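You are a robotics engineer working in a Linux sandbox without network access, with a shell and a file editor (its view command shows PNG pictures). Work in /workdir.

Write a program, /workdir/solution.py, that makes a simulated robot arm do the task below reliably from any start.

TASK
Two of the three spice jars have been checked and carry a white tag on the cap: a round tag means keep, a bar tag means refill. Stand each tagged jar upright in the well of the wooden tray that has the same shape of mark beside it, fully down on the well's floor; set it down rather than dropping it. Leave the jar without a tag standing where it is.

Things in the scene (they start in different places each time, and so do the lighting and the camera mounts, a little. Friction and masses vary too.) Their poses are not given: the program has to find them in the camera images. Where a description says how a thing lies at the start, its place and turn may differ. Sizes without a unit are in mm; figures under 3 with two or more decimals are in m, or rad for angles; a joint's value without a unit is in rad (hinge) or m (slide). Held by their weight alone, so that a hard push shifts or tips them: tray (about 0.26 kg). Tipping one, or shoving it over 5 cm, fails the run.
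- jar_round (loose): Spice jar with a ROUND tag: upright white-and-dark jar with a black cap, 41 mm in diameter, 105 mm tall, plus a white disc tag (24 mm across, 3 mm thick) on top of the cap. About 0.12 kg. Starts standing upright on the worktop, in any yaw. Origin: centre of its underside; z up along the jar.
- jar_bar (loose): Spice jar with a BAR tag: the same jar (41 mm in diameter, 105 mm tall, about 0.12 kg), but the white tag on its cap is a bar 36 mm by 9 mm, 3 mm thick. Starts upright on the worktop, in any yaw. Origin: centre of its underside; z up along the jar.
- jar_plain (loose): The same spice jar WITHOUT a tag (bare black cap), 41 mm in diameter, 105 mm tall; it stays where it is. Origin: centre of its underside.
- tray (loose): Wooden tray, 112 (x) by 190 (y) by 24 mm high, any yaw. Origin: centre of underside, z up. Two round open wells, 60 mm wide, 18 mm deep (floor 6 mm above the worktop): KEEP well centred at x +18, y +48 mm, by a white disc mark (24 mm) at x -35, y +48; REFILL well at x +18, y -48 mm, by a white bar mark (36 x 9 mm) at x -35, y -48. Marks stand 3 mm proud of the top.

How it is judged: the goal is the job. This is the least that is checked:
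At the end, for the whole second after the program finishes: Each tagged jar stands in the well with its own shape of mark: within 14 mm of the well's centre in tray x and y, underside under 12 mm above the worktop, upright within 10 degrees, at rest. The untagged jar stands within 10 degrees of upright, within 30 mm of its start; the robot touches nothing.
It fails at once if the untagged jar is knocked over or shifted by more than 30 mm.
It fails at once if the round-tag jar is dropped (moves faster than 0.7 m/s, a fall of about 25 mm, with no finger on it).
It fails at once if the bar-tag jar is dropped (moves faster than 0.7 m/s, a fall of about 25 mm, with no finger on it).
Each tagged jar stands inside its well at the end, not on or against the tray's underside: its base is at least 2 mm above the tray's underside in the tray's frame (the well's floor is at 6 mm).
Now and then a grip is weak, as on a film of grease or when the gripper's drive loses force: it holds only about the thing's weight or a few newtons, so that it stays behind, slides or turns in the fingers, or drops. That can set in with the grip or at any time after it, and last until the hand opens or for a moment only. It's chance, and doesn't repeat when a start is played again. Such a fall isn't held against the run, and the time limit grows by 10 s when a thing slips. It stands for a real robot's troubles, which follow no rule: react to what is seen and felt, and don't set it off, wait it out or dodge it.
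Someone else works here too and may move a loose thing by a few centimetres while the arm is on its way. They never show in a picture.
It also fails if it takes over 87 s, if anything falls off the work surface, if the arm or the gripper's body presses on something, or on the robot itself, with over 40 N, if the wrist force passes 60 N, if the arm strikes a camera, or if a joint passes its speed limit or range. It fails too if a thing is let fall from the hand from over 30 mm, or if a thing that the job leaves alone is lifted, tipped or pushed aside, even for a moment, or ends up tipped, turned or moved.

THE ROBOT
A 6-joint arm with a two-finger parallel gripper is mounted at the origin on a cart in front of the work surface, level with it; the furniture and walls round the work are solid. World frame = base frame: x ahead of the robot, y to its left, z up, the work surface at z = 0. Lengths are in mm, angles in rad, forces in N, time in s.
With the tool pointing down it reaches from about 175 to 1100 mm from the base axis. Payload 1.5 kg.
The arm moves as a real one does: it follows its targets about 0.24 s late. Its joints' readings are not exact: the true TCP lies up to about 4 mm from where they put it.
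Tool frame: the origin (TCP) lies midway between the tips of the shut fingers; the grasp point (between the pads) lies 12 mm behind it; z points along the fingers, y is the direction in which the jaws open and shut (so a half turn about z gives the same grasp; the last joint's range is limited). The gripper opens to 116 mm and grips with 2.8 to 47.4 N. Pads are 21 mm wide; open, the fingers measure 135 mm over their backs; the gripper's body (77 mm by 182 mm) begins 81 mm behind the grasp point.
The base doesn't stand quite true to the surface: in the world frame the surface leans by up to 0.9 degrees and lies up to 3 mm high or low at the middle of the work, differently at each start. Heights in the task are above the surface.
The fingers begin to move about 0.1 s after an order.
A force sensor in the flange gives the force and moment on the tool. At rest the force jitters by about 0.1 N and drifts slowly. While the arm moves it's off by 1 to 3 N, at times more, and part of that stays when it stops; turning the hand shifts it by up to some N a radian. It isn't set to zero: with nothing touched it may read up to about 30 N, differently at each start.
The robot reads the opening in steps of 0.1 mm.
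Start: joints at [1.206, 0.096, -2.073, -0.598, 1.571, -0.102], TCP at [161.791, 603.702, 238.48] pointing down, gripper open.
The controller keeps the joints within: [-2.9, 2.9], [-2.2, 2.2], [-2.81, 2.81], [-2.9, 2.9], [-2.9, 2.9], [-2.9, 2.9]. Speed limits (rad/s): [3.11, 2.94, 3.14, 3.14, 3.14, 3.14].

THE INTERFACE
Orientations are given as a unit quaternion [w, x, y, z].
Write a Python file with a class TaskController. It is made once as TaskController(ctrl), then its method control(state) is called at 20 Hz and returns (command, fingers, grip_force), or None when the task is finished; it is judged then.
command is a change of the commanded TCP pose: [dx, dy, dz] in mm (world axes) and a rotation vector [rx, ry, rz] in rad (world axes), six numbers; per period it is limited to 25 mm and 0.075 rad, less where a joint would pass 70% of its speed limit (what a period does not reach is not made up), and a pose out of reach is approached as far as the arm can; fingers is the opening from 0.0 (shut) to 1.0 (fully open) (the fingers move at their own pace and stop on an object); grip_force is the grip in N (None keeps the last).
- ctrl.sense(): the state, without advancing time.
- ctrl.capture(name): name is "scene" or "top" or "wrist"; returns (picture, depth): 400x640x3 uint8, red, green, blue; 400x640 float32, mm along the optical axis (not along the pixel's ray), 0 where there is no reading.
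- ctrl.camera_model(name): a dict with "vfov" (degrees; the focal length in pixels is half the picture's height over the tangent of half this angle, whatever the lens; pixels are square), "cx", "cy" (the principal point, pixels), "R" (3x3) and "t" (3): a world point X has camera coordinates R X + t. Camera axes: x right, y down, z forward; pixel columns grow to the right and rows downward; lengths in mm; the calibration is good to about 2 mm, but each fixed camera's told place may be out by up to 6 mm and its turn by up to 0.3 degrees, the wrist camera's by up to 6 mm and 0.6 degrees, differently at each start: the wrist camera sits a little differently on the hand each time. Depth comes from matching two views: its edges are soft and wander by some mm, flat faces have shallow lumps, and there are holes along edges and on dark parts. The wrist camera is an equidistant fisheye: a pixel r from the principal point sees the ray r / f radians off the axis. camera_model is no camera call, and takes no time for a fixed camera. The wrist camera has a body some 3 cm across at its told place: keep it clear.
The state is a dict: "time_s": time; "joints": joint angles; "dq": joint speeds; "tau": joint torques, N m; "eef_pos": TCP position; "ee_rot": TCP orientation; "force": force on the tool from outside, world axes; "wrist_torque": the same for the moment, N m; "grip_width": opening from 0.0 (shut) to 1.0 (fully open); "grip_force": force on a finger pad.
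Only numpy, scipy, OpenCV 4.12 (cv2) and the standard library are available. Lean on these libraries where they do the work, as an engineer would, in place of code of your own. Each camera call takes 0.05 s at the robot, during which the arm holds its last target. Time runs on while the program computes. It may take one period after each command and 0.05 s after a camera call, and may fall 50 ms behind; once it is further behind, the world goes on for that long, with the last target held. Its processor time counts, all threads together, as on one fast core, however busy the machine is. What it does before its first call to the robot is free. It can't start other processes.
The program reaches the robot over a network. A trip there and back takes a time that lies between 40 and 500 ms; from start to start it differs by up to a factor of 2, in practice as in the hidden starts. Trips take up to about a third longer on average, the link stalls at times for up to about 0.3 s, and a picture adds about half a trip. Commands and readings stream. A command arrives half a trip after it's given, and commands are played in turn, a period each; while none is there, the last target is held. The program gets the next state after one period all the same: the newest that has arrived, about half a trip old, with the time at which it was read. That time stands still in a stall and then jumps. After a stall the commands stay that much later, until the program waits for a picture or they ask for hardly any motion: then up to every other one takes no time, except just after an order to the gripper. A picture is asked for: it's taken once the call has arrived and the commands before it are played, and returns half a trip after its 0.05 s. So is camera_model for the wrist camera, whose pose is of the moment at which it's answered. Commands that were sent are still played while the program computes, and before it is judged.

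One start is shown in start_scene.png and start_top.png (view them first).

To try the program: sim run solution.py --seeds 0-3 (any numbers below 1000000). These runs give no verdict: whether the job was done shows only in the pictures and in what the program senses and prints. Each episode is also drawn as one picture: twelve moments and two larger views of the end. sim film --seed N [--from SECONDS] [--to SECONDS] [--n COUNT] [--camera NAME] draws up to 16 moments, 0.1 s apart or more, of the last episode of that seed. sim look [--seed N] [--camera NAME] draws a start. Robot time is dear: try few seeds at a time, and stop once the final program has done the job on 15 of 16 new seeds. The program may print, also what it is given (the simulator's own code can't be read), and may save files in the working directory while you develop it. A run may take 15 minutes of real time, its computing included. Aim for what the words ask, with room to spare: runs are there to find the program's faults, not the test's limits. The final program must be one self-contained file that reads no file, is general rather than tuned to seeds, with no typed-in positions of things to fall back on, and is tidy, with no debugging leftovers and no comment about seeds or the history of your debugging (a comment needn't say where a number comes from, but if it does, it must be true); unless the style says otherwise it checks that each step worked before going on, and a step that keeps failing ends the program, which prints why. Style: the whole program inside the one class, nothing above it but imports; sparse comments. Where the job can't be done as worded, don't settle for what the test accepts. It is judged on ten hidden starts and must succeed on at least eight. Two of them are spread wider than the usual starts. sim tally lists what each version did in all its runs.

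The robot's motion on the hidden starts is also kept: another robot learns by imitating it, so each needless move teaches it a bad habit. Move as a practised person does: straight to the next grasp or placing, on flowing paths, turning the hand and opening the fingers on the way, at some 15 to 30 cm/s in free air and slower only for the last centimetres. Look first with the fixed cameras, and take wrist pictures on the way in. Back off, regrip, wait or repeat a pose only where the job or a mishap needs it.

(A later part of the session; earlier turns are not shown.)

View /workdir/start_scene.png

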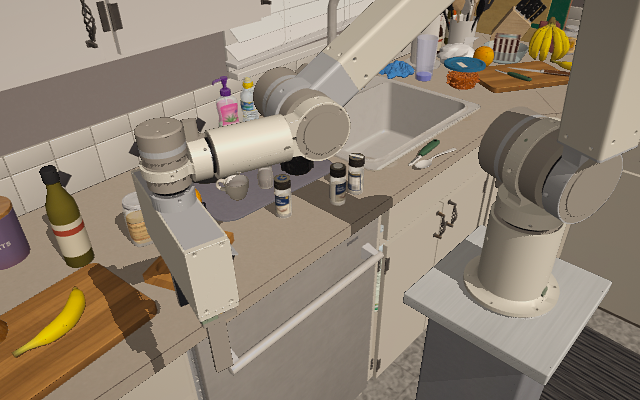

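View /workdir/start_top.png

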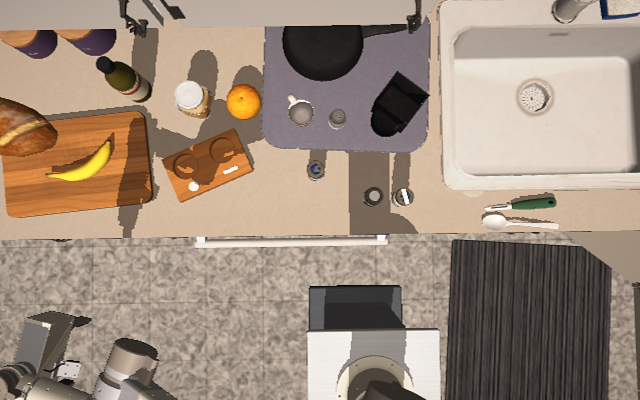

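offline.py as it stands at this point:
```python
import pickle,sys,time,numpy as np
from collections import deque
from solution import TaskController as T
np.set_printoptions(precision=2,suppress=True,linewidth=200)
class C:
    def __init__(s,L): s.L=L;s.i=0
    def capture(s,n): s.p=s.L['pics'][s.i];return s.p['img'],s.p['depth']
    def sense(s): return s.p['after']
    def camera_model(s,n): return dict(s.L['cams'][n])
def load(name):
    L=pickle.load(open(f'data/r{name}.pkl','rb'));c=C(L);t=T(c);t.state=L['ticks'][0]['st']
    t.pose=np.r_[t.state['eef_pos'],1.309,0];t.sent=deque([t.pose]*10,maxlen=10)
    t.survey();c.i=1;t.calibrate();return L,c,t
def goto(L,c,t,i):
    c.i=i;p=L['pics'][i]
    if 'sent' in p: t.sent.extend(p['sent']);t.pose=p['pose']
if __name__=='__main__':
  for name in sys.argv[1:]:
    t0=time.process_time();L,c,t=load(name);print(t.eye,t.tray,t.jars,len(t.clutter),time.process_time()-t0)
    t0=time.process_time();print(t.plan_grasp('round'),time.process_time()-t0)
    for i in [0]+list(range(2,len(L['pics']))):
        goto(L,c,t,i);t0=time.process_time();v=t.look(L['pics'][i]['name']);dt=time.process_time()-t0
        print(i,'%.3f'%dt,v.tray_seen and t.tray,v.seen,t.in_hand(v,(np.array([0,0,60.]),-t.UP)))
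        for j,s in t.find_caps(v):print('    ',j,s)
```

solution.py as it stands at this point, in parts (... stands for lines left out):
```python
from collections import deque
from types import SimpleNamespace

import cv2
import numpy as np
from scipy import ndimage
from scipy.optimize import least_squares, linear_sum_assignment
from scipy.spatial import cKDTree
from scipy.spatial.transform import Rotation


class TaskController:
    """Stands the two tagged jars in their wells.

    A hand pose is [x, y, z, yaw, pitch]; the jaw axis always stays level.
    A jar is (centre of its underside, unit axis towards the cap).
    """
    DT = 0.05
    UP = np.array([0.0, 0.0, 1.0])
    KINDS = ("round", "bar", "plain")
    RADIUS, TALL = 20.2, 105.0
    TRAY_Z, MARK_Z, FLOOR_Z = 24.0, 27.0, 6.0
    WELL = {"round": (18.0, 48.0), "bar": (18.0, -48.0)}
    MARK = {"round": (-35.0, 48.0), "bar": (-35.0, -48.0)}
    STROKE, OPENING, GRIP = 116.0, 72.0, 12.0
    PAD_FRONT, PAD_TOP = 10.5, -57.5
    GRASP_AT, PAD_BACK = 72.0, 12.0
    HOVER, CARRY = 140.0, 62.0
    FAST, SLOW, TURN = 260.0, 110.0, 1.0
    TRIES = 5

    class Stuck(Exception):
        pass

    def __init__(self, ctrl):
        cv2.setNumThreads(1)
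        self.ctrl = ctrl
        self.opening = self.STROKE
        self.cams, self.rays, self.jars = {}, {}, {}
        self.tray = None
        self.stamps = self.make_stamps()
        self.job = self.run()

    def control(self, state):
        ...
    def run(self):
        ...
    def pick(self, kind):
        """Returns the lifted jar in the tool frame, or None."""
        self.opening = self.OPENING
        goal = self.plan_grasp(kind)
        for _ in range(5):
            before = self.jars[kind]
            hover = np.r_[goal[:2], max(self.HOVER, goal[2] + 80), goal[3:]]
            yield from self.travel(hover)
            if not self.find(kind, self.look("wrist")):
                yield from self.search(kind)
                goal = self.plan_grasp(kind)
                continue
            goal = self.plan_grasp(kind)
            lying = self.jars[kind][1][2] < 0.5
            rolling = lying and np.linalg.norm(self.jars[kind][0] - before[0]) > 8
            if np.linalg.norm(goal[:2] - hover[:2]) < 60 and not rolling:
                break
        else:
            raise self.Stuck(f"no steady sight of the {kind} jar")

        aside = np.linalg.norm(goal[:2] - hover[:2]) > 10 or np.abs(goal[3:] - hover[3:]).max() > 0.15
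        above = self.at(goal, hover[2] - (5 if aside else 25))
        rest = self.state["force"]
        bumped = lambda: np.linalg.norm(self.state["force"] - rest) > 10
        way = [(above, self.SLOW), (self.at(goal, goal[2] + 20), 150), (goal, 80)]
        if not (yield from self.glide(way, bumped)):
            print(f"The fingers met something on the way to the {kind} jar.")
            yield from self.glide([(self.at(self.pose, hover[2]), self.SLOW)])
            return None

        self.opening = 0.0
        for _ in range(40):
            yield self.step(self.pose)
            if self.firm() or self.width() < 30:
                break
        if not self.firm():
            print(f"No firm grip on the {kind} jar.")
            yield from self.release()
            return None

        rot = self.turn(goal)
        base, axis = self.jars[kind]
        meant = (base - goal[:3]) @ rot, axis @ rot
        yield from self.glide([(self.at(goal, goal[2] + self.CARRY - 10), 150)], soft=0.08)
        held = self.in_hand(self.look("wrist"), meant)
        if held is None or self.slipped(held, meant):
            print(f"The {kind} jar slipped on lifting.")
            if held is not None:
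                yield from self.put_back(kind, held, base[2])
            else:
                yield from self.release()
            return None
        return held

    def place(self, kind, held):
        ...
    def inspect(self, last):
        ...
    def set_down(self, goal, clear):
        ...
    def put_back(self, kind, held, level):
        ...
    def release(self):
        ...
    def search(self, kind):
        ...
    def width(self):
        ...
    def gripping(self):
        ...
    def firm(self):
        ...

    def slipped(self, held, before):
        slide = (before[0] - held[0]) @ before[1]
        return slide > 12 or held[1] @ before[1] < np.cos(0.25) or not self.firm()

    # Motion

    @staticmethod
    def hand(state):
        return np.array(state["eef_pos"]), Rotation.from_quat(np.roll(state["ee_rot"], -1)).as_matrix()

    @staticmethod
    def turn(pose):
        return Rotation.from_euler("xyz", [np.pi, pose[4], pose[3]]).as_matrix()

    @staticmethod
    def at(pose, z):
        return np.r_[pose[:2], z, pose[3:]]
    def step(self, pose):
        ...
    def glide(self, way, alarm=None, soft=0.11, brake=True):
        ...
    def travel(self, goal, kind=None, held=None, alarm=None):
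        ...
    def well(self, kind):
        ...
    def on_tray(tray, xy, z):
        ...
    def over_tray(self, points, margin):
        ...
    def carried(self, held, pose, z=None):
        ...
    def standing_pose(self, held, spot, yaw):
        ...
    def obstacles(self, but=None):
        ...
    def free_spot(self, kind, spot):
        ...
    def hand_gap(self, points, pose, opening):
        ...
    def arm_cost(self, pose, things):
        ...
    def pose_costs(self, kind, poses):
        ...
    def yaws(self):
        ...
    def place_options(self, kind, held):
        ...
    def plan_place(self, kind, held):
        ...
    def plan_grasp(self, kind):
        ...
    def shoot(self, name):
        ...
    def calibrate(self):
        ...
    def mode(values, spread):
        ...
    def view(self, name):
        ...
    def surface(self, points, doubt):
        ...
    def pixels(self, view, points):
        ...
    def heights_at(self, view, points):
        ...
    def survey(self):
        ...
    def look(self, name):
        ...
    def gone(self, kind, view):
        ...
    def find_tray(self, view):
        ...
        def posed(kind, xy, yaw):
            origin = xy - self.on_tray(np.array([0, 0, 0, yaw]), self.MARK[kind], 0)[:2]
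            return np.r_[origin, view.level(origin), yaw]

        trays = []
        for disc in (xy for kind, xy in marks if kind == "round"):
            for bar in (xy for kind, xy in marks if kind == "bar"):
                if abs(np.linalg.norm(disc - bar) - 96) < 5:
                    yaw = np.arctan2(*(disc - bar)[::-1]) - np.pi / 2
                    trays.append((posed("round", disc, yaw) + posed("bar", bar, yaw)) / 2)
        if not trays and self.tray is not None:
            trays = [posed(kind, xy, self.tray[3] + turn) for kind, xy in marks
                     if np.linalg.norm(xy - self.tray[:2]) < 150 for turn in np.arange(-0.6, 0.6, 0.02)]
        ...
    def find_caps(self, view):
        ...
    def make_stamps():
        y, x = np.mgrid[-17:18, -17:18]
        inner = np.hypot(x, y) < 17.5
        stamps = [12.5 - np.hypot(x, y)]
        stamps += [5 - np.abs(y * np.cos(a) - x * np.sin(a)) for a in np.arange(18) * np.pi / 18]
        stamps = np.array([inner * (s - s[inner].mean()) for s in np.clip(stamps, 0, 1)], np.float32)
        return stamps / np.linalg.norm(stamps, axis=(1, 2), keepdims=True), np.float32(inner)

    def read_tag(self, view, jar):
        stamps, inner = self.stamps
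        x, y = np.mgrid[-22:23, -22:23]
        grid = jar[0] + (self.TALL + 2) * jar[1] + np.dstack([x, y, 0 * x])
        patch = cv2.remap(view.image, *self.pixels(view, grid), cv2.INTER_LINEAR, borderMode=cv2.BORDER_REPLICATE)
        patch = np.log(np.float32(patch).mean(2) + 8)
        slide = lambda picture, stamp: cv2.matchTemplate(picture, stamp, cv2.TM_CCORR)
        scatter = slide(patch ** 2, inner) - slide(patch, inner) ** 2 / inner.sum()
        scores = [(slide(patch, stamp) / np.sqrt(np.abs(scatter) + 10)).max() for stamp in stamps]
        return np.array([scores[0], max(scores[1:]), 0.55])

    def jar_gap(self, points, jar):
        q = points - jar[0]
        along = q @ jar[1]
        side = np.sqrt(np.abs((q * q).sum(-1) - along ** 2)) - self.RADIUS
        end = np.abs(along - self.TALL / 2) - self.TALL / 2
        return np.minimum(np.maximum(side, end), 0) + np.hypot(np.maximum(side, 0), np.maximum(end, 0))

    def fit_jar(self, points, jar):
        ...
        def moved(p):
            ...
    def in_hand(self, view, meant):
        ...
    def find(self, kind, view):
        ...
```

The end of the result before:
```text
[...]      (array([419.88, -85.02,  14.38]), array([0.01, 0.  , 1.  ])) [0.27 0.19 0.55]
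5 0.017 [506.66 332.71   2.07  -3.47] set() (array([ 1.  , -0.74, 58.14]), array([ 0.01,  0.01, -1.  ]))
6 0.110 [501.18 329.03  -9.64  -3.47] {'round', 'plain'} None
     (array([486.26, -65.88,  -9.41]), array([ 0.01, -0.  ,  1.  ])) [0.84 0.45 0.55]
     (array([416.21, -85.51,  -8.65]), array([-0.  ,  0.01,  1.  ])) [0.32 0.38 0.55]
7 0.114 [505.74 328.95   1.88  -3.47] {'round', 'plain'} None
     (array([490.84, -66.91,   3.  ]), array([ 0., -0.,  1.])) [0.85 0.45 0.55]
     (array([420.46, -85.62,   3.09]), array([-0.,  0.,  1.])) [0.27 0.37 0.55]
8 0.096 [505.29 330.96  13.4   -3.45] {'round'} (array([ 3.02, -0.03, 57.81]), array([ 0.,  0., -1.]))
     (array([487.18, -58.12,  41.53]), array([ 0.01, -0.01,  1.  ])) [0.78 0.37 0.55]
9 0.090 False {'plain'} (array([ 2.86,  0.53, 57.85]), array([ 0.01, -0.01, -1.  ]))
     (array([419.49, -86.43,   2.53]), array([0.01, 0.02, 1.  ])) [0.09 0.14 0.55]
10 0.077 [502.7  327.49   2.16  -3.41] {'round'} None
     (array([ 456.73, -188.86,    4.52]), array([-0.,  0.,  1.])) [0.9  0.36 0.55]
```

```bash
cd /workdir; export OMP_NUM_THREADS=1 OPENBLAS_NUM_THREADS=1; python3 - <<'E'
s=open('solution.py').read()
def R(a,b):
    global s
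    assert s.count(a)==1,a
    s=s.replace(a,b)
R("goal[2] + self.CARRY - 10), 150)], soft=0.08)","goal[2] + self.FIRST_LIFT), 120)], soft=0.08)")
R("HOVER, CARRY = 140.0, 62.0","HOVER, FIRST_LIFT, CARRY = 140.0, 35.0, 62.0")
R("""            if jar:
                caps""","""            if jar and jar[1][2] > np.cos(0.1):
                jar = jar[0] + self.TALL * (jar[1] - self.UP), self.UP
            if jar:
                caps""")
R("if np.linalg.norm(xy - self.tray[:2]) < 150 for turn in np.arange(-0.6, 0.6, 0.02)]",
  "if np.linalg.norm(xy - view.pos[:2]) < 170 for turn in np.arange(-0.6, 0.6, 0.02)]")
a=s.index("    @staticmethod\n    def make_stamps");b=s.index("    def jar_gap")
s=s[:a]+'''    def read_tag(self, view, jar):
        x, y = np.mgrid[-22:23, -22:23]
        grid = jar[0] + (self.TALL + 2) * jar[1] + np.dstack([x, y, 0 * x])
        patch = cv2.remap(view.image, *self.pixels(view, grid), cv2.INTER_LINEAR, borderMode=cv2.BORDER_REPLICATE)
        x, y = np.mgrid[-17:18, -17:18]
        cap = np.hypot(x, y) < 17.5
        x, y = x[cap], y[cap]
        bars = [5 - np.abs(y * np.cos(a) - x * np.sin(a)) for a in np.arange(18) * np.pi / 18]
        stamps = zscore(np.clip([12.5 - np.hypot(x, y)] + bars, 0, 1), axis=1)
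        windows = sliding_window_view(np.log(patch.mean(2) + 8), cap.shape)[:, :, cap].reshape(-1, len(x))
        scores = (stamps @ windows.T / len(x) / np.sqrt(windows.var(1) + 0.01)).max(1)
        return np.array([scores[0], scores[1:].max(), 0.55])

'''+s[b:]
R("        self.stamps = self.make_stamps()\n","")
R("from scipy import ndimage","from numpy.lib.stride_tricks import sliding_window_view\nfrom scipy import ndimage")
R("import Rotation\n","import Rotation\nfrom scipy.stats import zscore\n")
open('solution.py','w').write(s)
E
python3 - <<'E'
from offline import *
import cProfile,pstats
L,c,t=load('1302_4846');goto(L,c,t,3)
p=cProfile.Profile();p.enable();t.look('wrist');t.plan_grasp('round');p.disable();pstats.Stats(p).sort_stats('cumtime').print_stats(16)
E
cat > go.sh <<'E'
cd /workdir; cat solution.py hook.py > dev.py; sim run dev.py --seeds $1 | tee out.txt | grep -v drawn
E
bash go.sh 0-3; for k in $(grep -o 'log .*' out.txt | cut -c5-); do echo $k; cat data/r$k.txt; done
```

```text
         48656 function calls (48576 primitive calls) in 0.152 seconds

   Ordered by: cumulative time
   List reduced from 477 to 16 due to restriction <16>

   ncalls  tottime  percall  cumtime  percall filename:lineno(function)
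        1    0.000    0.000    0.079    0.079 /workdir/solution.py:568(look)
        1    0.001    0.001    0.073    0.073 /workdir/solution.py:430(plan_grasp)
        1    0.002    0.002    0.058    0.058 /workdir/solution.py:639(find_caps)
        2    0.001    0.001    0.051    0.025 /workdir/solution.py:391(pose_costs)
        3    0.000    0.000    0.042    0.014 /workdir/solution.py:689(fit_jar)
        1    0.002    0.002    0.039    0.039 /workdir/solution.py:405(place_options)
       86    0.009    0.000    0.034    0.000 /workdir/solution.py:370(arm_cost)


seed 0: ran (27.47 s, 0.26 s of it while the program computed)
  peaks (forces smoothed over 0.04 s; joint_speed as a share of its limit): {'wrist_N': 14.21, 'joint_speed': 0.19}
  printed:
    final {'round': array([ 2.8 , -3.22,  1.36]), 'bar': array([-0.35,  0.02,  1.6 ])}
    Both tagged jars stand in their wells.
    log 1302_4846
seed 1: ran (25.75 s, 0.51 s of it while the program computed)
  peaks (forces smoothed over 0.04 s; joint_speed as a share of its limit): {'wrist_N': 11.78, 'joint_speed': 0.2}
  printed:
    final {'round': array([2.47, 0.73, 2.48]), 'bar': array([1.7 , 0.56, 0.08])}
    Both tagged jars stand in their wells.
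    log 1225_4490
seed 2: ran (26.37 s, 0.31 s of it while the program computed)
  peaks (forces smoothed over 0.04 s; joint_speed as a share of its limit): {'wrist_N': 11.37, 'joint_speed': 0.17}; upsets: ['jar_round was moved 19 mm at 14.1 s']
  printed:
    final {'round': array([ 0.01, -0.26,  0.73]), 'bar': array([-1.46,  0.9 ,  0.41])}
    Both tagged jars stand in their wells.
    log 1329_4645
seed 3: ran (25.49 s, 0.45 s of it while the program computed)
  peaks (forces smoothed over 0.04 s; joint_speed as a share of its limit): {'wrist_N': 16.55, 'joint_speed': 0.42}; upsets: ['jar_round was moved 25 mm at 2.7 s']
  printed:
    final {'round': array([-0.72,  1.06,  1.27]), 'bar': array([ 1.58, -0.37,  1.83])}
    Both tagged jars stand in their wells.
    log 1239_4621
4 run
1302_4846
0.62 eye [  74.78    5.87 -177.68] tray [477.23 396.2    0.    -3.04] {'plain': array([537.52, 107.56,  -0.21]), 'round': array([460.61, 129.54,   0.95]), 'bar': array([448.21, -86.25,  -1.21])}
4.29 look 2 wrist [460.61 129.54 140.95   0.56   0.  ] tray [-6.37 -2.29  7.71  0.01] {'plain': (array([-3.21, -0.33,  4.35]), np.float64(0.0)), 'round': (array([-5.17, -3.82,  4.47]), np.float64(0.0))}
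7.27 look 3 wrist [455.44 125.72 100.42   0.56   0.  ] tray [ 2.25 -0.8   0.26 -0.  ] {'plain': (array([ 1.78, -0.68,  0.6 ]), np.float64(0.0)), 'round': (array([-1.56,  0.11, 24.41]), np.float64(0.0))}
7.27 held (array([ 0.25, -1.78, 60.79]), array([-0.01,  0.02, -1.  ])) w 40.5 f 12.0
9.44 look 4 wrist [461.05 341.82 130.75   0.56   0.  ] tray [-2.1   0.29 -1.34 -0.  ] {'plain': (array([-1.64, -1.9 , -1.73]), np.float64(0.0))}
9.44 held (array([ 0.12, -2.  , 60.9 ]), array([-0.  ,  0.03, -1.  ])) w 40.5 f 12.0
11.04 down True [1.31 1.11 1.71] 10.7 N
14.62 look 5 wrist [448.21 -86.25 140.     0.56   0.  ] tray None {'plain': (array([2.29, 2.52, 2.62]), np.float64(0.0)), 'bar': (array([-1.22,  0.48,  5.64]), np.float64(0.0))}
17.60 look 6 wrist [446.99 -85.77  99.42   0.56   0.  ] tray None {'bar': (array([-2.69, -0.4 , 23.79]), np.float64(0.0))}
17.60 held (array([-0.78, -0.62, 62.12]), array([-0.01,  0.01, -1.  ])) w 40.5 f 12.0
21.93 look 7 wrist [449.03 439.12 130.74   0.56   0.  ] tray [0.96 1.69 2.44 0.  ] {'plain': (array([-1.31, -3.12, -0.95]), np.float64(0.0)), 'round': (array([ 2.81, -0.8 ,  2.92]), np.float64(0.0))}
21.93 held (array([-0.62, -0.41, 62.3 ]), array([-0.01,  0.  , -1.  ])) w 40.5 f 12.0
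23.73 down True [ 0.6   0.79 -0.07] 3.8 N
26.07 look 8 wrist [449.7  440.87 155.     0.56   0.  ] tray [-0.86 -0.76 -3.13 -0.  ] {'round': (array([ 0.1 , -1.5 , -2.25]), np.float64(0.0)), 'plain': (array([-0.66,  0.43, -2.41]), np.float64(0.0)), 'bar': (array([-1.17, -0.73, -1.53]), np.float64(0.0))}
1225_4490
0.65 eye [  73.58   11.76 -178.27] tray [502.51 340.12   0.    -3.47] {'round': array([489.25, -57.85,  -0.66]), 'bar': array([451.42,  24.25,  -0.32]), 'plain': array([416.82, -77.35,  -0.29])}
4.88 look 2 wrist [489.25 -57.85 140.     1.01   0.  ] tray None {'round': (array([ 1.02, -8.77,  3.95]), np.float64(0.0)), 'plain': (array([ 3.34, -7.64,  3.84]), np.float64(0.0)), 'bar': (array([ 1.7 , -7.61,  3.35]), np.float64(0.0))}
7.78 look 3 wrist [490.28 -66.62  98.29   1.01   0.  ] tray None {'round': (array([-2.32,  0.73, 22.96]), np.float64(0.0)), 'bar': (array([ 0.23, -0.4 , -1.4 ]), np.float64(0.0))}
7.78 held (array([-1.  ,  0.33, 61.4 ]), array([ 0., -0., -1.])) w 40.5 f 12.0
10.60 look 4 wrist [470.34 301.43 123.4    1.01   0.  ] tray [ 3.78 -8.7   2.3   0.  ] {}
10.60 held (array([-1.16,  1.15, 61.54]), array([ 0.01, -0.01, -1.  ])) w 40.5 f 12.0
12.15 down True [1.02 0.89 1.22] 8.4 N
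15.03 look 5 wrist [453.35  16.24 141.63   0.71   0.  ] tray None {'round': (array([ 0.27,  3.6 , -0.49]), np.float64(0.0)), 'bar': (array([-1.06,  0.63,  0.77]), np.float64(0.0))}
17.90 look 6 wrist [452.29  16.88  97.39   0.71   0.  ] tray None {'bar': (array([-1.31,  0.66, 25.11]), np.float64(0.0))}
17.90 held (array([-0.29,  0.09, 60.85]), array([ 0., -0., -1.])) w 40.5 f 12.0
20.66 look 7 wrist [504.74 382.91 125.15   0.71   0.  ] tray [1.09 0.25 0.24 0.  ] {}
20.66 held (array([-0.49, -0.24, 60.78]), array([ 0.,  0., -1.])) w 40.5 f 12.0
22.32 down True [0.49 1.17 0.61] 5.9 N
24.28 look 8 wrist [506.12 383.04 155.     0.71   0.  ] tray [-1.03  0.67 -0.97  0.  ] {'round': (array([ 2.31, -1.99,  2.24]), np.float64(0.0)), 'bar': (array([ 0.68,  1.24, -0.88]), np.float64(0.0))}
1329_4645
0.67 eye [  75.51    6.9  -180.15] tray [497.84 378.95   0.    -2.56] {'round': array([506.03, -98.34,  -0.63]), 'bar': array([481.44, 136.35,  -0.55]), 'plain': array([437.18,  15.3 ,  -0.69])}
4.33 look 2 wrist [481.44 136.35 140.     0.86   0.  ] tray None {'bar': (array([-4.58,  0.39,  2.93]), np.float64(0.0))}
7.28 look 3 wrist [476.86 136.74  97.39   0.86   0.  ] tray None {'bar': (array([-2.63,  0.56, 23.78]), np.float64(0.0))}
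7.28 held (array([ 1.7 ,  0.74, 61.23]), array([-0.02, -0.01, -1.  ])) w 40.5 f 12.0
9.60 look 4 wrist [454.87 408.52 123.23   0.86   0.  ] tray [-5.36 -5.35  4.92 -0.01] {}
9.60 held (array([ 1.77,  1.09, 61.17]), array([-0.02, -0.01, -1.  ])) w 40.5 f 12.0
11.16 down True [0.52 1.41 1.09] 7.5 N
15.01 look 5 wrist [506.03 -98.34 140.     0.86   0.  ] tray None {'plain': (array([-6.8 , -3.51,  0.02]), np.float64(0.0)), 'round': (array([ 13.22, -10.25,   1.28]), np.float64(0.0))}
18.10 look 6 wrist [ 519.26 -108.58   95.65    0.86    0.  ] tray None {'plain': (array([-0.8 ,  0.42, -1.  ]), np.float64(0.0)), 'round': (array([-3.07,  0.77, 23.29]), np.float64(0.0))}
18.10 held (array([ 1.39,  0.88, 61.45]), array([-0.02, -0.01, -1.  ])) w 40.5 f 12.0
21.24 look 7 wrist [501.63 322.99 128.37   0.86   0.  ] tray [ 0.97  0.19 -0.54  0.  ] {'bar': (array([-0.53,  0.61, -0.12]), np.float64(0.0))}
21.24 held (array([ 1.36,  0.68, 61.27]), array([-0.02, -0.01, -1.  ])) w 40.5 f 12.0
22.84 down True [1.02 1.25 1.42] 8.8 N
24.91 look 8 wrist [502.82 323.08 155.     0.86   0.  ] tray [-0.73  0.17 -1.07 -0.  ] {'bar': (array([-0.72,  0.61, -1.07]), np.float64(0.0)), 'round': (array([-0.72, -0.1 , -0.33]), np.float64(0.0))}
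1239_4621
0.62 eye [  71.35    7.72 -177.31] tray [494.41 360.05   0.     0.52] {'bar': array([ 499.39, -119.46,   -2.57]), 'round': array([462.19, 172.74,   0.58]), 'plain': array([ 417.62, -135.18,   -1.2 ])}
4.03 look 2 wrist [462.19 172.74 140.58   2.81   0.  ] tray [ 0.2   3.72 -0.69 -0.01] {'round': (array([-10.26,  25.65,  -0.25]), np.float64(0.0)), 'plain': (array([-2.32,  2.61,  0.58]), np.float64(0.0))}
7.10 look 3 wrist [451.92 198.39  95.34   2.81   0.  ] tray [ 0.11 -0.18 -0.81 -0.  ] {'round': (array([-3.92, -0.53, 23.66]), np.float64(0.0)), 'plain': (array([-0.  ,  0.36, -0.96]), np.float64(0.0))}
7.10 held (array([-0.78,  1.06, 60.84]), array([ 0.02, -0.01, -1.  ])) w 40.5 f 12.0
9.22 look 4 wrist [485.82 413.32 121.34   2.96   0.  ] tray [-0.49 -1.82  2.37  0.  ] {}
9.22 held (array([-0.71,  0.66, 60.83]), array([ 0.02, -0.01, -1.  ])) w 40.5 f 12.0
10.72 down True [1.   1.9  2.42] 12.5 N
14.65 look 5 wrist [ 499.39 -119.46  140.      2.21    0.  ] tray None {'bar': (array([0.85, 3.71, 2.15]), np.float64(0.0)), 'plain': (array([-0.8 ,  1.89, -0.54]), np.float64(0.0))}
17.52 look 6 wrist [ 500.24 -115.75   94.58    2.21    0.  ] tray None {'bar': (array([-2.6 ,  1.23, 23.56]), np.float64(0.0)), 'plain': (array([-0.23, -0.3 , -1.27]), np.float64(0.0))}
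17.52 held (array([-0.34,  0.07, 60.7 ]), array([ 0., -0., -1.])) w 40.5 f 12.0
20.57 look 7 wrist [533.24 329.03 123.57   2.36   0.  ] tray [ 0.13  0.68 -0.16 -0.  ] {'round': (array([-0.55,  1.45,  0.97]), np.float64(0.0))}
20.57 held (array([-0.58,  0.14, 60.8 ]), array([ 0., -0., -1.])) w 40.5 f 12.0
22.08 down True [1.61 1.16 2.6 ] 12.7 N
24.04 look 8 wrist [533.12 329.79 155.     2.36   0.  ] tray [-0.2   0.77 -1.33  0.  ] {'bar': (array([1.43, 0.47, 0.5 ]), np.float64(0.0)), 'round': (array([-0.27,  1.07, -1.19]), np.float64(0.0))}
```

View /workdir/pics/film_5_3.png

```bash
cd /workdir; ls pics; cat > trace.py <<'E'
import pickle,sys,numpy as np
np.set_printoptions(precision=1,suppress=True,linewidth=200)
L=pickle.load(open(f'data/r{sys.argv[1]}.pkl','rb'));T=L['ticks']
for i,t in enumerate(T[1:],1):
    s=t['st']
    if float(sys.argv[2])<=s['time_s']<=float(sys.argv[3]) and i%int(sys.argv[4])==0:print(i,'%.2f'%s['time_s'],t['pose'],'v %.0f'%(20*np.linalg.norm(t['pose'][:3]-T[i-1]['pose'][:3])),s['eef_pos'],s['force'],t['fingers'],'%.1f %.1f'%(s['grip_width']*116,s['grip_force']))
E
python3 trace.py 1239_4621 0 15 2
```

```text
The path /workdir/pics/film_5_3.png does not exist. Please provide a valid path.
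```

```text
film_4_0.png
film_4_1.png
film_8_0.png
film_8_1.png
film_8_2.png
film_8_3.png
look_1.png
look_2.png
look_3.png
look_4.png
look_5.png
look_6.png
look_7.png
2 0.96 [162.5 602.  237.4   1.3   0. ] v 21 [161.6 603.2 237.7] [ 8.6 -0.1  0.7] 72.0 116.0 0.0
4 1.07 [165.9 597.1 236.3   1.3   0. ] v 78 [161.6 603.2 237.7] [ 8.5 -0.   0.6] 72.0 116.0 0.0
6 1.17 [173.9 585.6 233.7   1.4   0. ] v 164 [161.6 603.2 237.7] [8.6 0.2 0.5] 72.0 115.1 0.0
8 1.27 [186.  568.3 229.8   1.4   0. ] v 229 [161.6 603.2 237.7] [8.6 0.1 0.8] 72.0 104.9 0.0
10 1.36 [200.1 548.1 225.2   1.5   0. ] v 255 [161.7 603.2 237.7] [ 8.2 -0.3  0.6] 72.0 93.3 0.0
12 1.47 [214.7 527.2 220.5   1.6   0. ] v 260 [164.9 601.3 238.8] [8.2 0.4 0.4] 72.0 79.1 0.0
14 1.56 [229.3 506.3 215.8   1.7   0. ] v 260 [170.9 594.1 237.9] [7.6 0.  0.2] 72.0 73.1 0.0
16 1.67 [244.  485.3 211.1   1.7   0. ] v 260 [181.3 579.4 234.4] [7.3 0.6 0.7] 72.0 72.1 0.0
18 1.77 [258.6 464.3 206.3   1.8   0. ] v 260 [193.6 562.  230.5] [ 8.2 -0.   1.3] 72.0 72.0 0.0
20 1.86 [273.2 443.4 201.6   1.9   0. ] v 260 [206.3 544.4 226.6] [ 8.  -0.7  0.7] 72.0 72.0 0.0
22 1.97 [287.9 422.4 196.9   2.    0. ] v 260 [221.9 522.5 221.7] [ 8.4 -0.3  0.3] 72.0 72.0 0.0
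24 2.07 [302.5 401.4 192.2   2.1   0. ] v 260 [236.6 501.9 217.1] [ 6.6 -0.   1.1] 72.0 72.0 0.0
26 2.16 [317.2 380.5 187.4   2.1   0. ] v 260 [250.1 482.8 212.8] [7.2 0.3 0.3] 72.0 72.0 0.0
28 2.27 [331.8 359.5 182.7   2.2   0. ] v 260 [266.1 460.1 207.7] [8.8 0.6 0.4] 72.0 72.0 0.0
30 2.37 [346.4 338.6 178.    2.3   0. ] v 260 [280.9 439.2 203. ] [8.3 1.1 0.6] 72.0 72.0 0.0
32 2.46 [361.1 317.6 173.3   2.4   0. ] v 260 [294.  420.5 198.7] [6.8 0.3 1.6] 72.0 72.0 0.0
34 2.56 [375.7 296.6 168.5   2.5   0. ] v 260 [308.4 400.1 194.2] [6.8 0.6 0.8] 72.0 72.0 0.0
36 2.66 [390.3 275.7 163.8   2.5   0. ] v 259 [322.9 379.5 189.5] [ 8.2  0.6 -0.9] 72.0 72.0 0.0
38 2.77 [404.7 255.1 159.2   2.6   0. ] v 254 [338.8 356.9 184.4] [ 7.4 -0.1  0. ] 72.0 72.0 0.0
40 2.87 [418.3 235.6 154.8   2.7   0. ] v 237 [353.6 335.9 179.7] [ 7.5 -0.  -0.2] 72.0 72.0 0.0
42 2.97 [430.4 218.3 150.9   2.7   0. ] v 207 [368.6 315.1 176.5] [ 7.5 -0.4 -0.6] 72.0 72.0 0.0
44 3.07 [440.5 203.8 147.6   2.8   0. ] v 171 [383.7 294.4 173.4] [ 6.1 -0.7  1.2] 72.0 72.0 0.0
46 3.16 [448.7 192.  144.9   2.8   0. ] v 137 [397.1 275.4 169.4] [ 6.1  0.6 -0.2] 72.0 72.0 0.0
48 3.26 [455.1 182.9 142.9   2.8   0. ] v 106 [411.  255.3 164.7] [7.5 0.2 0.4] 72.0 72.0 0.0
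50 3.37 [459.5 176.6 141.5   2.8   0. ] v 67 [424.6 235.1 159.8] [ 6.3 -0.5 -0.3] 72.0 72.0 0.0
52 3.47 [461.6 173.6 140.8   2.8   0. ] v 28 [434.5 218.4 155.1] [6.6 0.  0.3] 72.0 72.0 0.0
54 3.56 [462.1 172.8 140.6   2.8   0. ] v 6 [441.5 205.2 150.8] [6.3 0.3 0.7] 72.0 72.0 0.0
56 3.67 [462.2 172.7 140.6   2.8   0. ] v 0 [447.6 192.5 146.2] [ 6.6 -0.3  0.5] 72.0 72.0 0.0
58 4.12 [462.1 173.  140.5   2.8   0. ] v 4 [461.4 174.3 141.7] [ 6.4 -0.   0.7] 72.0 72.0 0.0
60 4.23 [461.5 174.4 140.3   2.8   0. ] v 21 [461.8 173.8 141.5] [6.5 0.1 0.7] 72.0 72.0 0.0
62 4.33 [459.8 178.7 139.4   2.8   0. ] v 56 [462.1 173.6 141.5] [ 6.1 -0.   0.4] 72.0 72.0 0.0
64 4.43 [457.  185.7 137.1   2.8   0. ] v 85 [462.2 173.5 141.4] [ 6.2 -0.2  0.7] 72.0 72.0 0.0
66 4.53 [454.2 192.7 132.    2.8   0. ] v 93 [462.2 173.5 141.4] [ 6.1 -0.1  0.7] 72.0 72.0 0.0
68 4.63 [452.5 196.8 122.4   2.8   0. ] v 113 [462.3 173.5 141.2] [6.1 0.2 0.6] 72.0 72.0 0.0
70 4.73 [452.  198.2 109.2   2.8   0. ] v 138 [462.  175.3 140.8] [ 6.8 -0.5  0.4] 72.0 72.0 0.0
72 4.83 [451.9 198.4  95.1   2.8   0. ] v 139 [460.7 181.  139.6] [6.7 0.  0.1] 72.0 72.0 0.0
74 4.93 [451.9 198.4  82.6   2.8   0. ] v 120 [459.6 188.3 136.9] [ 6.8 -0.4  0.2] 72.0 72.0 0.0
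76 5.03 [451.9 198.4  72.7   2.8   0. ] v 91 [459.3 194.4 130.9] [ 7.4 -0.2  0.6] 72.0 72.0 0.0
78 5.13 [451.9 198.4  65.8   2.8   0. ] v 62 [457.3 197.5 119.4] [ 7.4 -0.3  0.6] 72.0 72.0 0.0
80 5.23 [451.9 198.4  61.9   2.8   0. ] v 31 [455.9 198.9 106.3] [ 6.6 -1.2  0.9] 72.0 72.0 0.0
82 5.33 [451.9 198.4  60.6   2.8   0. ] v 9 [455.3 199.4  93.6] [ 7.1 -0.   0.7] 72.0 72.0 0.0
84 5.43 [451.9 198.4  60.3   2.8   0. ] v 1 [454.9 199.6  82.4] [ 7. -0.  1.] 72.0 72.0 0.0
86 5.53 [451.9 198.4  60.3   2.8   0. ] v 0 [454.3 199.5  73.6] [6.9 0.1 0.4] 0.0 72.0 0.0
88 5.62 [451.9 198.4  60.3   2.8   0. ] v 0 [453.3 199.2  67.8] [ 7.  -0.4  0.5] 0.0 72.0 0.0
90 5.73 [451.9 198.4  60.3   2.8   0. ] v 0 [452.6 199.   64.2] [ 6.8 -0.3  1.2] 0.0 72.0 0.0
92 5.83 [451.9 198.4  60.3   2.8   0. ] v 0 [452.6 199.   62.8] [ 7.2 -0.4  0.7] 0.0 67.6 0.0
94 5.92 [451.9 198.4  60.3   2.8   0. ] v 0 [452.6 199.   62.4] [ 6.7 -0.2  0.5] 0.0 56.8 0.0
96 6.03 [451.9 198.4  60.3   2.8   0. ] v 0 [452.5 199.   62. ] [ 6.9 -0.1  0.8] 0.0 42.8 0.0
98 6.13 [451.9 198.4  60.7   2.8   0. ] v 5 [452.7 199.   61.9] [ 6.2 -0.2  3.8] 0.0 40.5 12.0
100 6.23 [451.9 198.4  63.5   2.8   0. ] v 40 [452.8 199.   61.9] [ 5.7 -0.5  5.7] 0.0 40.5 12.0
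102 6.33 [451.9 198.4  71.7   2.8   0. ] v 95 [452.8 199.1  61.9] [ 5.6 -0.4  6.9] 0.0 40.5 12.0
104 6.43 [451.9 198.4  82.8   2.8   0. ] v 111 [452.8 199.1  61.9] [ 5.6 -0.5  6.9] 0.0 40.5 12.0
106 6.53 [451.9 198.4  91.6   2.8   0. ] v 76 [452.8 199.1  61.9] [ 5.5 -0.5  7.1] 0.0 40.5 12.0
108 6.63 [451.9 198.4  94.9   2.8   0. ] v 21 [452.3 198.9  62.2] [ 7.7  0.7 -0.6] 0.0 40.5 12.0
110 6.73 [451.9 198.4  95.3   2.8   0. ] v 2 [450.4 198.4  65.9] [ 7.1  0.1 -1.7] 0.0 40.5 12.0
112 7.20 [451.9 198.4  95.7   2.8   0. ] v 6 [450.5 198.4  93.9] [ 6.8 -0.3 -1.3] 0.0 40.5 12.0
114 7.30 [451.9 198.5  98.1   2.8   0. ] v 32 [451.2 198.6  94.7] [ 6.7 -0.3 -1.5] 0.0 40.5 12.0
116 7.32 [452.1 199.6 104.4   2.8   0. ] v 75 [451.3 198.6  94.8] [ 6.6 -0.3 -1.5] 0.0 40.5 12.0
118 7.49 [453.  205.  112.9   2.8   0. ] v 110 [451.6 198.7  95.4] [ 6.6 -0.5 -1.5] 0.0 40.5 12.0
120 7.60 [455.  217.9 118.9   2.8   0. ] v 160 [451.8 198.8  95.9] [ 6.6 -0.5 -1.3] 0.0 40.5 12.0
122 7.69 [458.2 238.1 121.    2.8   0. ] v 220 [451.7 198.8  96.6] [ 6.6 -0.4 -1.7] 0.0 40.5 12.0
124 7.79 [462.  262.4 121.3   2.9   0. ] v 251 [451.6 198.9  99. ] [ 6.4 -0.7 -1.8] 0.0 40.5 12.0
126 7.90 [466.  287.8 121.3   2.9   0. ] v 259 [452.  201.1 104.9] [ 6.1 -1.1 -0.8] 0.0 40.5 12.0
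128 8.00 [470.  313.3 121.3   2.9   0. ] v 257 [453.6 207.4 112. ] [ 6.2 -1.3 -1. ] 0.0 40.5 12.0
130 8.09 [473.9 337.9 121.3   2.9   0. ] v 245 [456.  218.5 117.8] [ 6.7 -1.2 -1.4] 0.0 40.5 12.0
132 8.20 [477.4 360.2 121.3   2.9   0. ] v 219 [460.3 238.  123.8] [ 5.8 -1.5 -0.8] 0.0 40.5 12.0
134 8.30 [480.4 379.1 121.3   3.    0. ] v 183 [463.8 259.8 125.7] [ 5.9 -0.6  0.5] 0.0 40.5 12.0
136 8.40 [482.8 394.2 121.3   3.    0. ] v 143 [467.4 283.5 126.1] [ 6.2 -2.2 -0.2] 0.0 40.5 12.0
138 8.49 [484.5 405.1 121.3   3.    0. ] v 98 [470.8 305.9 126.3] [ 7.  -1.2 -1.2] 0.0 40.5 12.0
140 8.60 [485.5 411.  121.3   3.    0. ] v 48 [474.7 332.  126.5] [ 7.  -0.3 -0.5] 0.0 40.5 12.0
142 8.70 [485.8 413.  121.3   3.    0. ] v 13 [478.  354.3 126.6] [ 6.8 -0.2 -1. ] 0.0 40.5 12.0
144 8.79 [485.8 413.3 121.3   3.    0. ] v 1 [480.6 372.3 126.6] [ 6.5 -0.3 -0.9] 0.0 40.5 12.0
146 9.28 [485.8 413.3 121.1   3.    0. ] v 4 [485.8 411.6 122.4] [ 6.3 -0.9 -1.1] 0.0 40.5 12.0
148 9.37 [485.8 413.2 119.5   3.    0. ] v 21 [485.9 412.4 122.4] [ 6.2 -0.6 -1. ] 0.0 40.5 12.0
150 9.47 [485.7 412.9 114.9   3.    0. ] v 56 [486.  413.  122.3] [ 6.4 -0.9 -1. ] 0.0 40.5 12.0
152 9.57 [485.6 412.4 107.    3.    0. ] v 85 [486.1 413.3 122.2] [ 6.6 -0.8 -0.8] 0.0 40.5 12.0
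154 9.68 [485.5 412.1  98.1   3.    0. ] v 90 [485.9 413.4 121.8] [ 6.7 -1.  -0.8] 0.0 40.5 12.0
156 9.78 [485.5 411.9  89.5   3.    0. ] v 83 [485.6 413.2 120.3] [ 6.6 -0.5 -0.3] 0.0 40.5 12.0
158 9.88 [485.5 411.9  81.9   3.    0. ] v 74 [485.9 413.4 117.4] [ 6.4 -0.7 -0.5] 0.0 40.5 12.0
160 9.97 [485.5 411.9  75.6   3.    0. ] v 59 [487.6 414.6 113.2] [ 6.6 -0.6 -0.8] 0.0 40.5 12.0
162 10.07 [485.5 411.9  71.1   3.    0. ] v 40 [488.7 415.4 106.6] [ 7.3  0.4 -0.6] 0.0 40.5 12.0
164 10.18 [485.5 411.9  68.1   3.    0. ] v 26 [487.5 414.6  97.4] [ 6.4 -0.3 -0.7] 0.0 40.5 12.0
166 10.27 [485.5 411.9  66.5   3.    0. ] v 14 [486.1 413.6  89. ] [ 7.1 -1.  -0.7] 0.0 40.5 12.0
168 10.38 [485.5 411.9  65.8   3.    0. ] v 5 [485.3 413.   81. ] [ 6.5  0.  -1. ] 0.0 40.5 12.0
170 10.47 [485.5 411.9  65.7   3.    0. ] v 1 [485.2 413.   75.6] [ 6.3 -0.6 -1. ] 0.0 40.5 12.0
172 10.57 [485.5 411.9  65.7   3.    0. ] v 0 [485.2 413.   71.9] [ 6.6 -0.2 -1. ] 0.0 40.5 12.0
174 10.68 [485.5 411.9  70.1   3.    0. ] v 88 [485.8 413.4  70.1] [ 4.6 -1.9 11.7] 0.0 40.5 12.0
176 10.78 [485.5 411.9  70.1   3.    0. ] v 0 [486.8 414.   70.1] [ 5.  -1.4 11.9] 72.0 40.5 12.0
178 10.87 [485.5 411.9  70.1   3.    0. ] v 0 [487.1 414.3  70. ] [ 4.  -2.4 15.8] 72.0 40.5 12.0
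180 10.97 [485.5 411.9  70.1   3.    0. ] v 0 [487.3 414.4  70. ] [ 4.2 -2.2 15.9] 72.0 40.5 12.0
182 11.07 [485.5 411.9  70.2   3.    0. ] v 1 [486.9 414.1  69.6] [ 6.6 -0.3  1.4] 72.0 45.0 0.0
184 11.17 [485.5 411.9  71.2   3.    0. ] v 16 [486.  413.5  68.8] [ 6.5 -0.4  0.3] 72.0 55.8 0.0
186 11.27 [485.5 411.9  75.8   3.    0. ] v 58 [485.2 413.   68.1] [ 6.4 -0.5  0.2] 72.0 68.1 0.0
188 11.37 [485.5 411.9  86.1   3.    0. ] v 117 [484.9 412.8  68.3] [ 6.7 -0.1  0.5] 72.0 71.5 0.0
190 11.47 [485.5 411.8 100.9   3.    0. ] v 156 [485.  412.9  69.6] [ 6.4 -0.2 -0.1] 72.0 72.0 0.0
192 11.57 [485.5 410.7 116.8   3.    0. ] v 157 [485.  412.8  71. ] [ 6.3 -0.1 -0. ] 72.0 72.0 0.0
194 11.68 [485.6 405.3 129.8   2.9   0. ] v 137 [484.5 412.5  74.5] [ 6.6 -0.7 -0.3] 72.0 72.0 0.0
196 11.78 [486.  392.  137.1   2.9   0. ] v 166 [483.7 411.9  81.5] [ 6.5 -0.6 -0.6] 72.0 72.0 0.0
198 11.88 [486.5 371.1 139.6   2.9   0. ] v 224 [482.6 411.1  92.3] [ 7.   0.1 -0.3] 72.0 72.0 0.0
200 11.97 [487.2 346.3 140.    2.9   0. ] v 254 [482.2 409.4 105.6] [ 6.4  0.  -0.9] 72.0 72.0 0.0
202 12.07 [487.9 320.4 140.    2.8   0. ] v 259 [484.2 406.2 120.2] [ 6.4 -0.6 -0.7] 72.0 72.0 0.0
204 12.18 [488.5 294.4 140.    2.8   0. ] v 260 [489.3 399.4 134.3] [6.9 0.5 1.6] 72.0 72.0 0.0
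206 12.28 [489.2 268.4 140.    2.7   0. ] v 260 [491.4 383.8 141.2] [6.4 0.9 1.7] 72.0 72.0 0.0
208 12.38 [489.9 242.4 140.    2.7   0. ] v 260 [489.8 360.8 141.1] [6.3 1.  0.6] 72.0 72.0 0.0
210 12.47 [490.6 216.5 140.    2.7   0. ] v 260 [488.7 335.8 140.3] [ 6.2 -0.4  0.3] 72.0 72.0 0.0
212 12.57 [491.3 190.5 140.    2.6   0. ] v 260 [488.5 312.4 140.2] [ 7.3 -0.1  0.5] 72.0 72.0 0.0
214 12.68 [491.9 164.5 140.    2.6   0. ] v 260 [489.1 284.7 140.3] [7.1 1.  0.6] 72.0 72.0 0.0
216 12.78 [492.6 138.5 140.    2.5   0. ] v 260 [489.8 258.9 140.5] [7.2 0.2 0.1] 72.0 72.0 0.0
218 12.87 [493.3 112.5 140.    2.5   0. ] v 260 [490.3 235.3 140.5] [6.7 0.2 0. ] 72.0 72.0 0.0
220 12.97 [494.   86.5 140.    2.5   0. ] v 260 [490.9 209.4 140.5] [8.4 0.5 0.5] 72.0 72.0 0.0
222 13.07 [494.7  60.5 140.    2.4   0. ] v 260 [491.5 181.3 140.4] [ 7.  -0.7  0.9] 72.0 72.0 0.0
224 13.18 [495.4  34.5 140.    2.4   0. ] v 260 [492.1 155.5 140.4] [ 7.5  0.1 -0.1] 72.0 72.0 0.0
226 13.28 [496.    8.6 140.    2.3   0. ] v 259 [492.6 130.9 140.4] [ 6.8 -1.2  0.2] 72.0 72.0 0.0
228 13.38 [496.7 -17.  140.    2.3   0. ] v 254 [493.1 106.6 140.4] [ 8.2 -0.4  2. ] 72.0 72.0 0.0
230 13.47 [497.3 -41.3 140.    2.3   0. ] v 238 [493.7  81.6 140.3] [8.1 0.2 0.4] 72.0 72.0 0.0
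232 13.57 [497.9 -62.9 140.    2.2   0. ] v 208 [494.3  56.1 140.3] [ 6.4  0.1 -1.5] 72.0 72.0 0.0
234 13.68 [498.4 -81.  140.    2.2   0. ] v 172 [494.9  30.5 140.3] [ 6.7 -0.   0. ] 72.0 72.0 0.0
236 13.77 [498.8 -95.6 140.    2.2   0. ] v 138 [495.5   7.1 140.3] [ 6.7 -0.8  1.5] 72.0 72.0 0.0
238 13.87 [ 499.1 -107.   140.     2.2    0. ] v 106 [495.2 -17.6 140.3] [ 6.8 -0.6  0.4] 72.0 72.0 0.0
240 13.97 [ 499.3 -114.7  140.     2.2    0. ] v 67 [493.9 -40.4 140.2] [7.  0.3 0. ] 72.0 72.0 0.0
242 14.07 [ 499.4 -118.4  140.     2.2    0. ] v 28 [492.1 -62.  139.2] [5.6 0.6 0.9] 72.0 72.0 0.0
244 14.18 [ 499.4 -119.4  140.     2.2    0. ] v 6 [492.4 -79.2 139.2] [ 7.7 -0.1  0.3] 72.0 72.0 0.0
246 14.28 [ 499.4 -119.5  140.     2.2    0. ] v 0 [493.8 -93.4 139.7] [7.2 0.6 0.1] 72.0 72.0 0.0
248 14.68 [ 499.4 -119.4  139.8    2.2    0. ] v 4 [ 498.9 -117.1  140.5] [7.1 0.5 0.2] 72.0 72.0 0.0
250 14.80 [ 499.5 -119.2  138.2    2.2    0. ] v 21 [ 499.2 -117.9  140.6] [7.2 0.3 0.2] 72.0 72.0 0.0
252 14.89 [ 499.6 -118.5  133.5    2.2    0. ] v 58 [ 499.4 -118.3  140.7] [7.1 0.6 0.3] 72.0 72.0 0.0
254 15.00 [ 499.9 -117.4  124.9    2.2    0. ] v 96 [ 499.5 -118.6  140.7] [7.1 0.5 0.2] 72.0 72.0 0.0
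```

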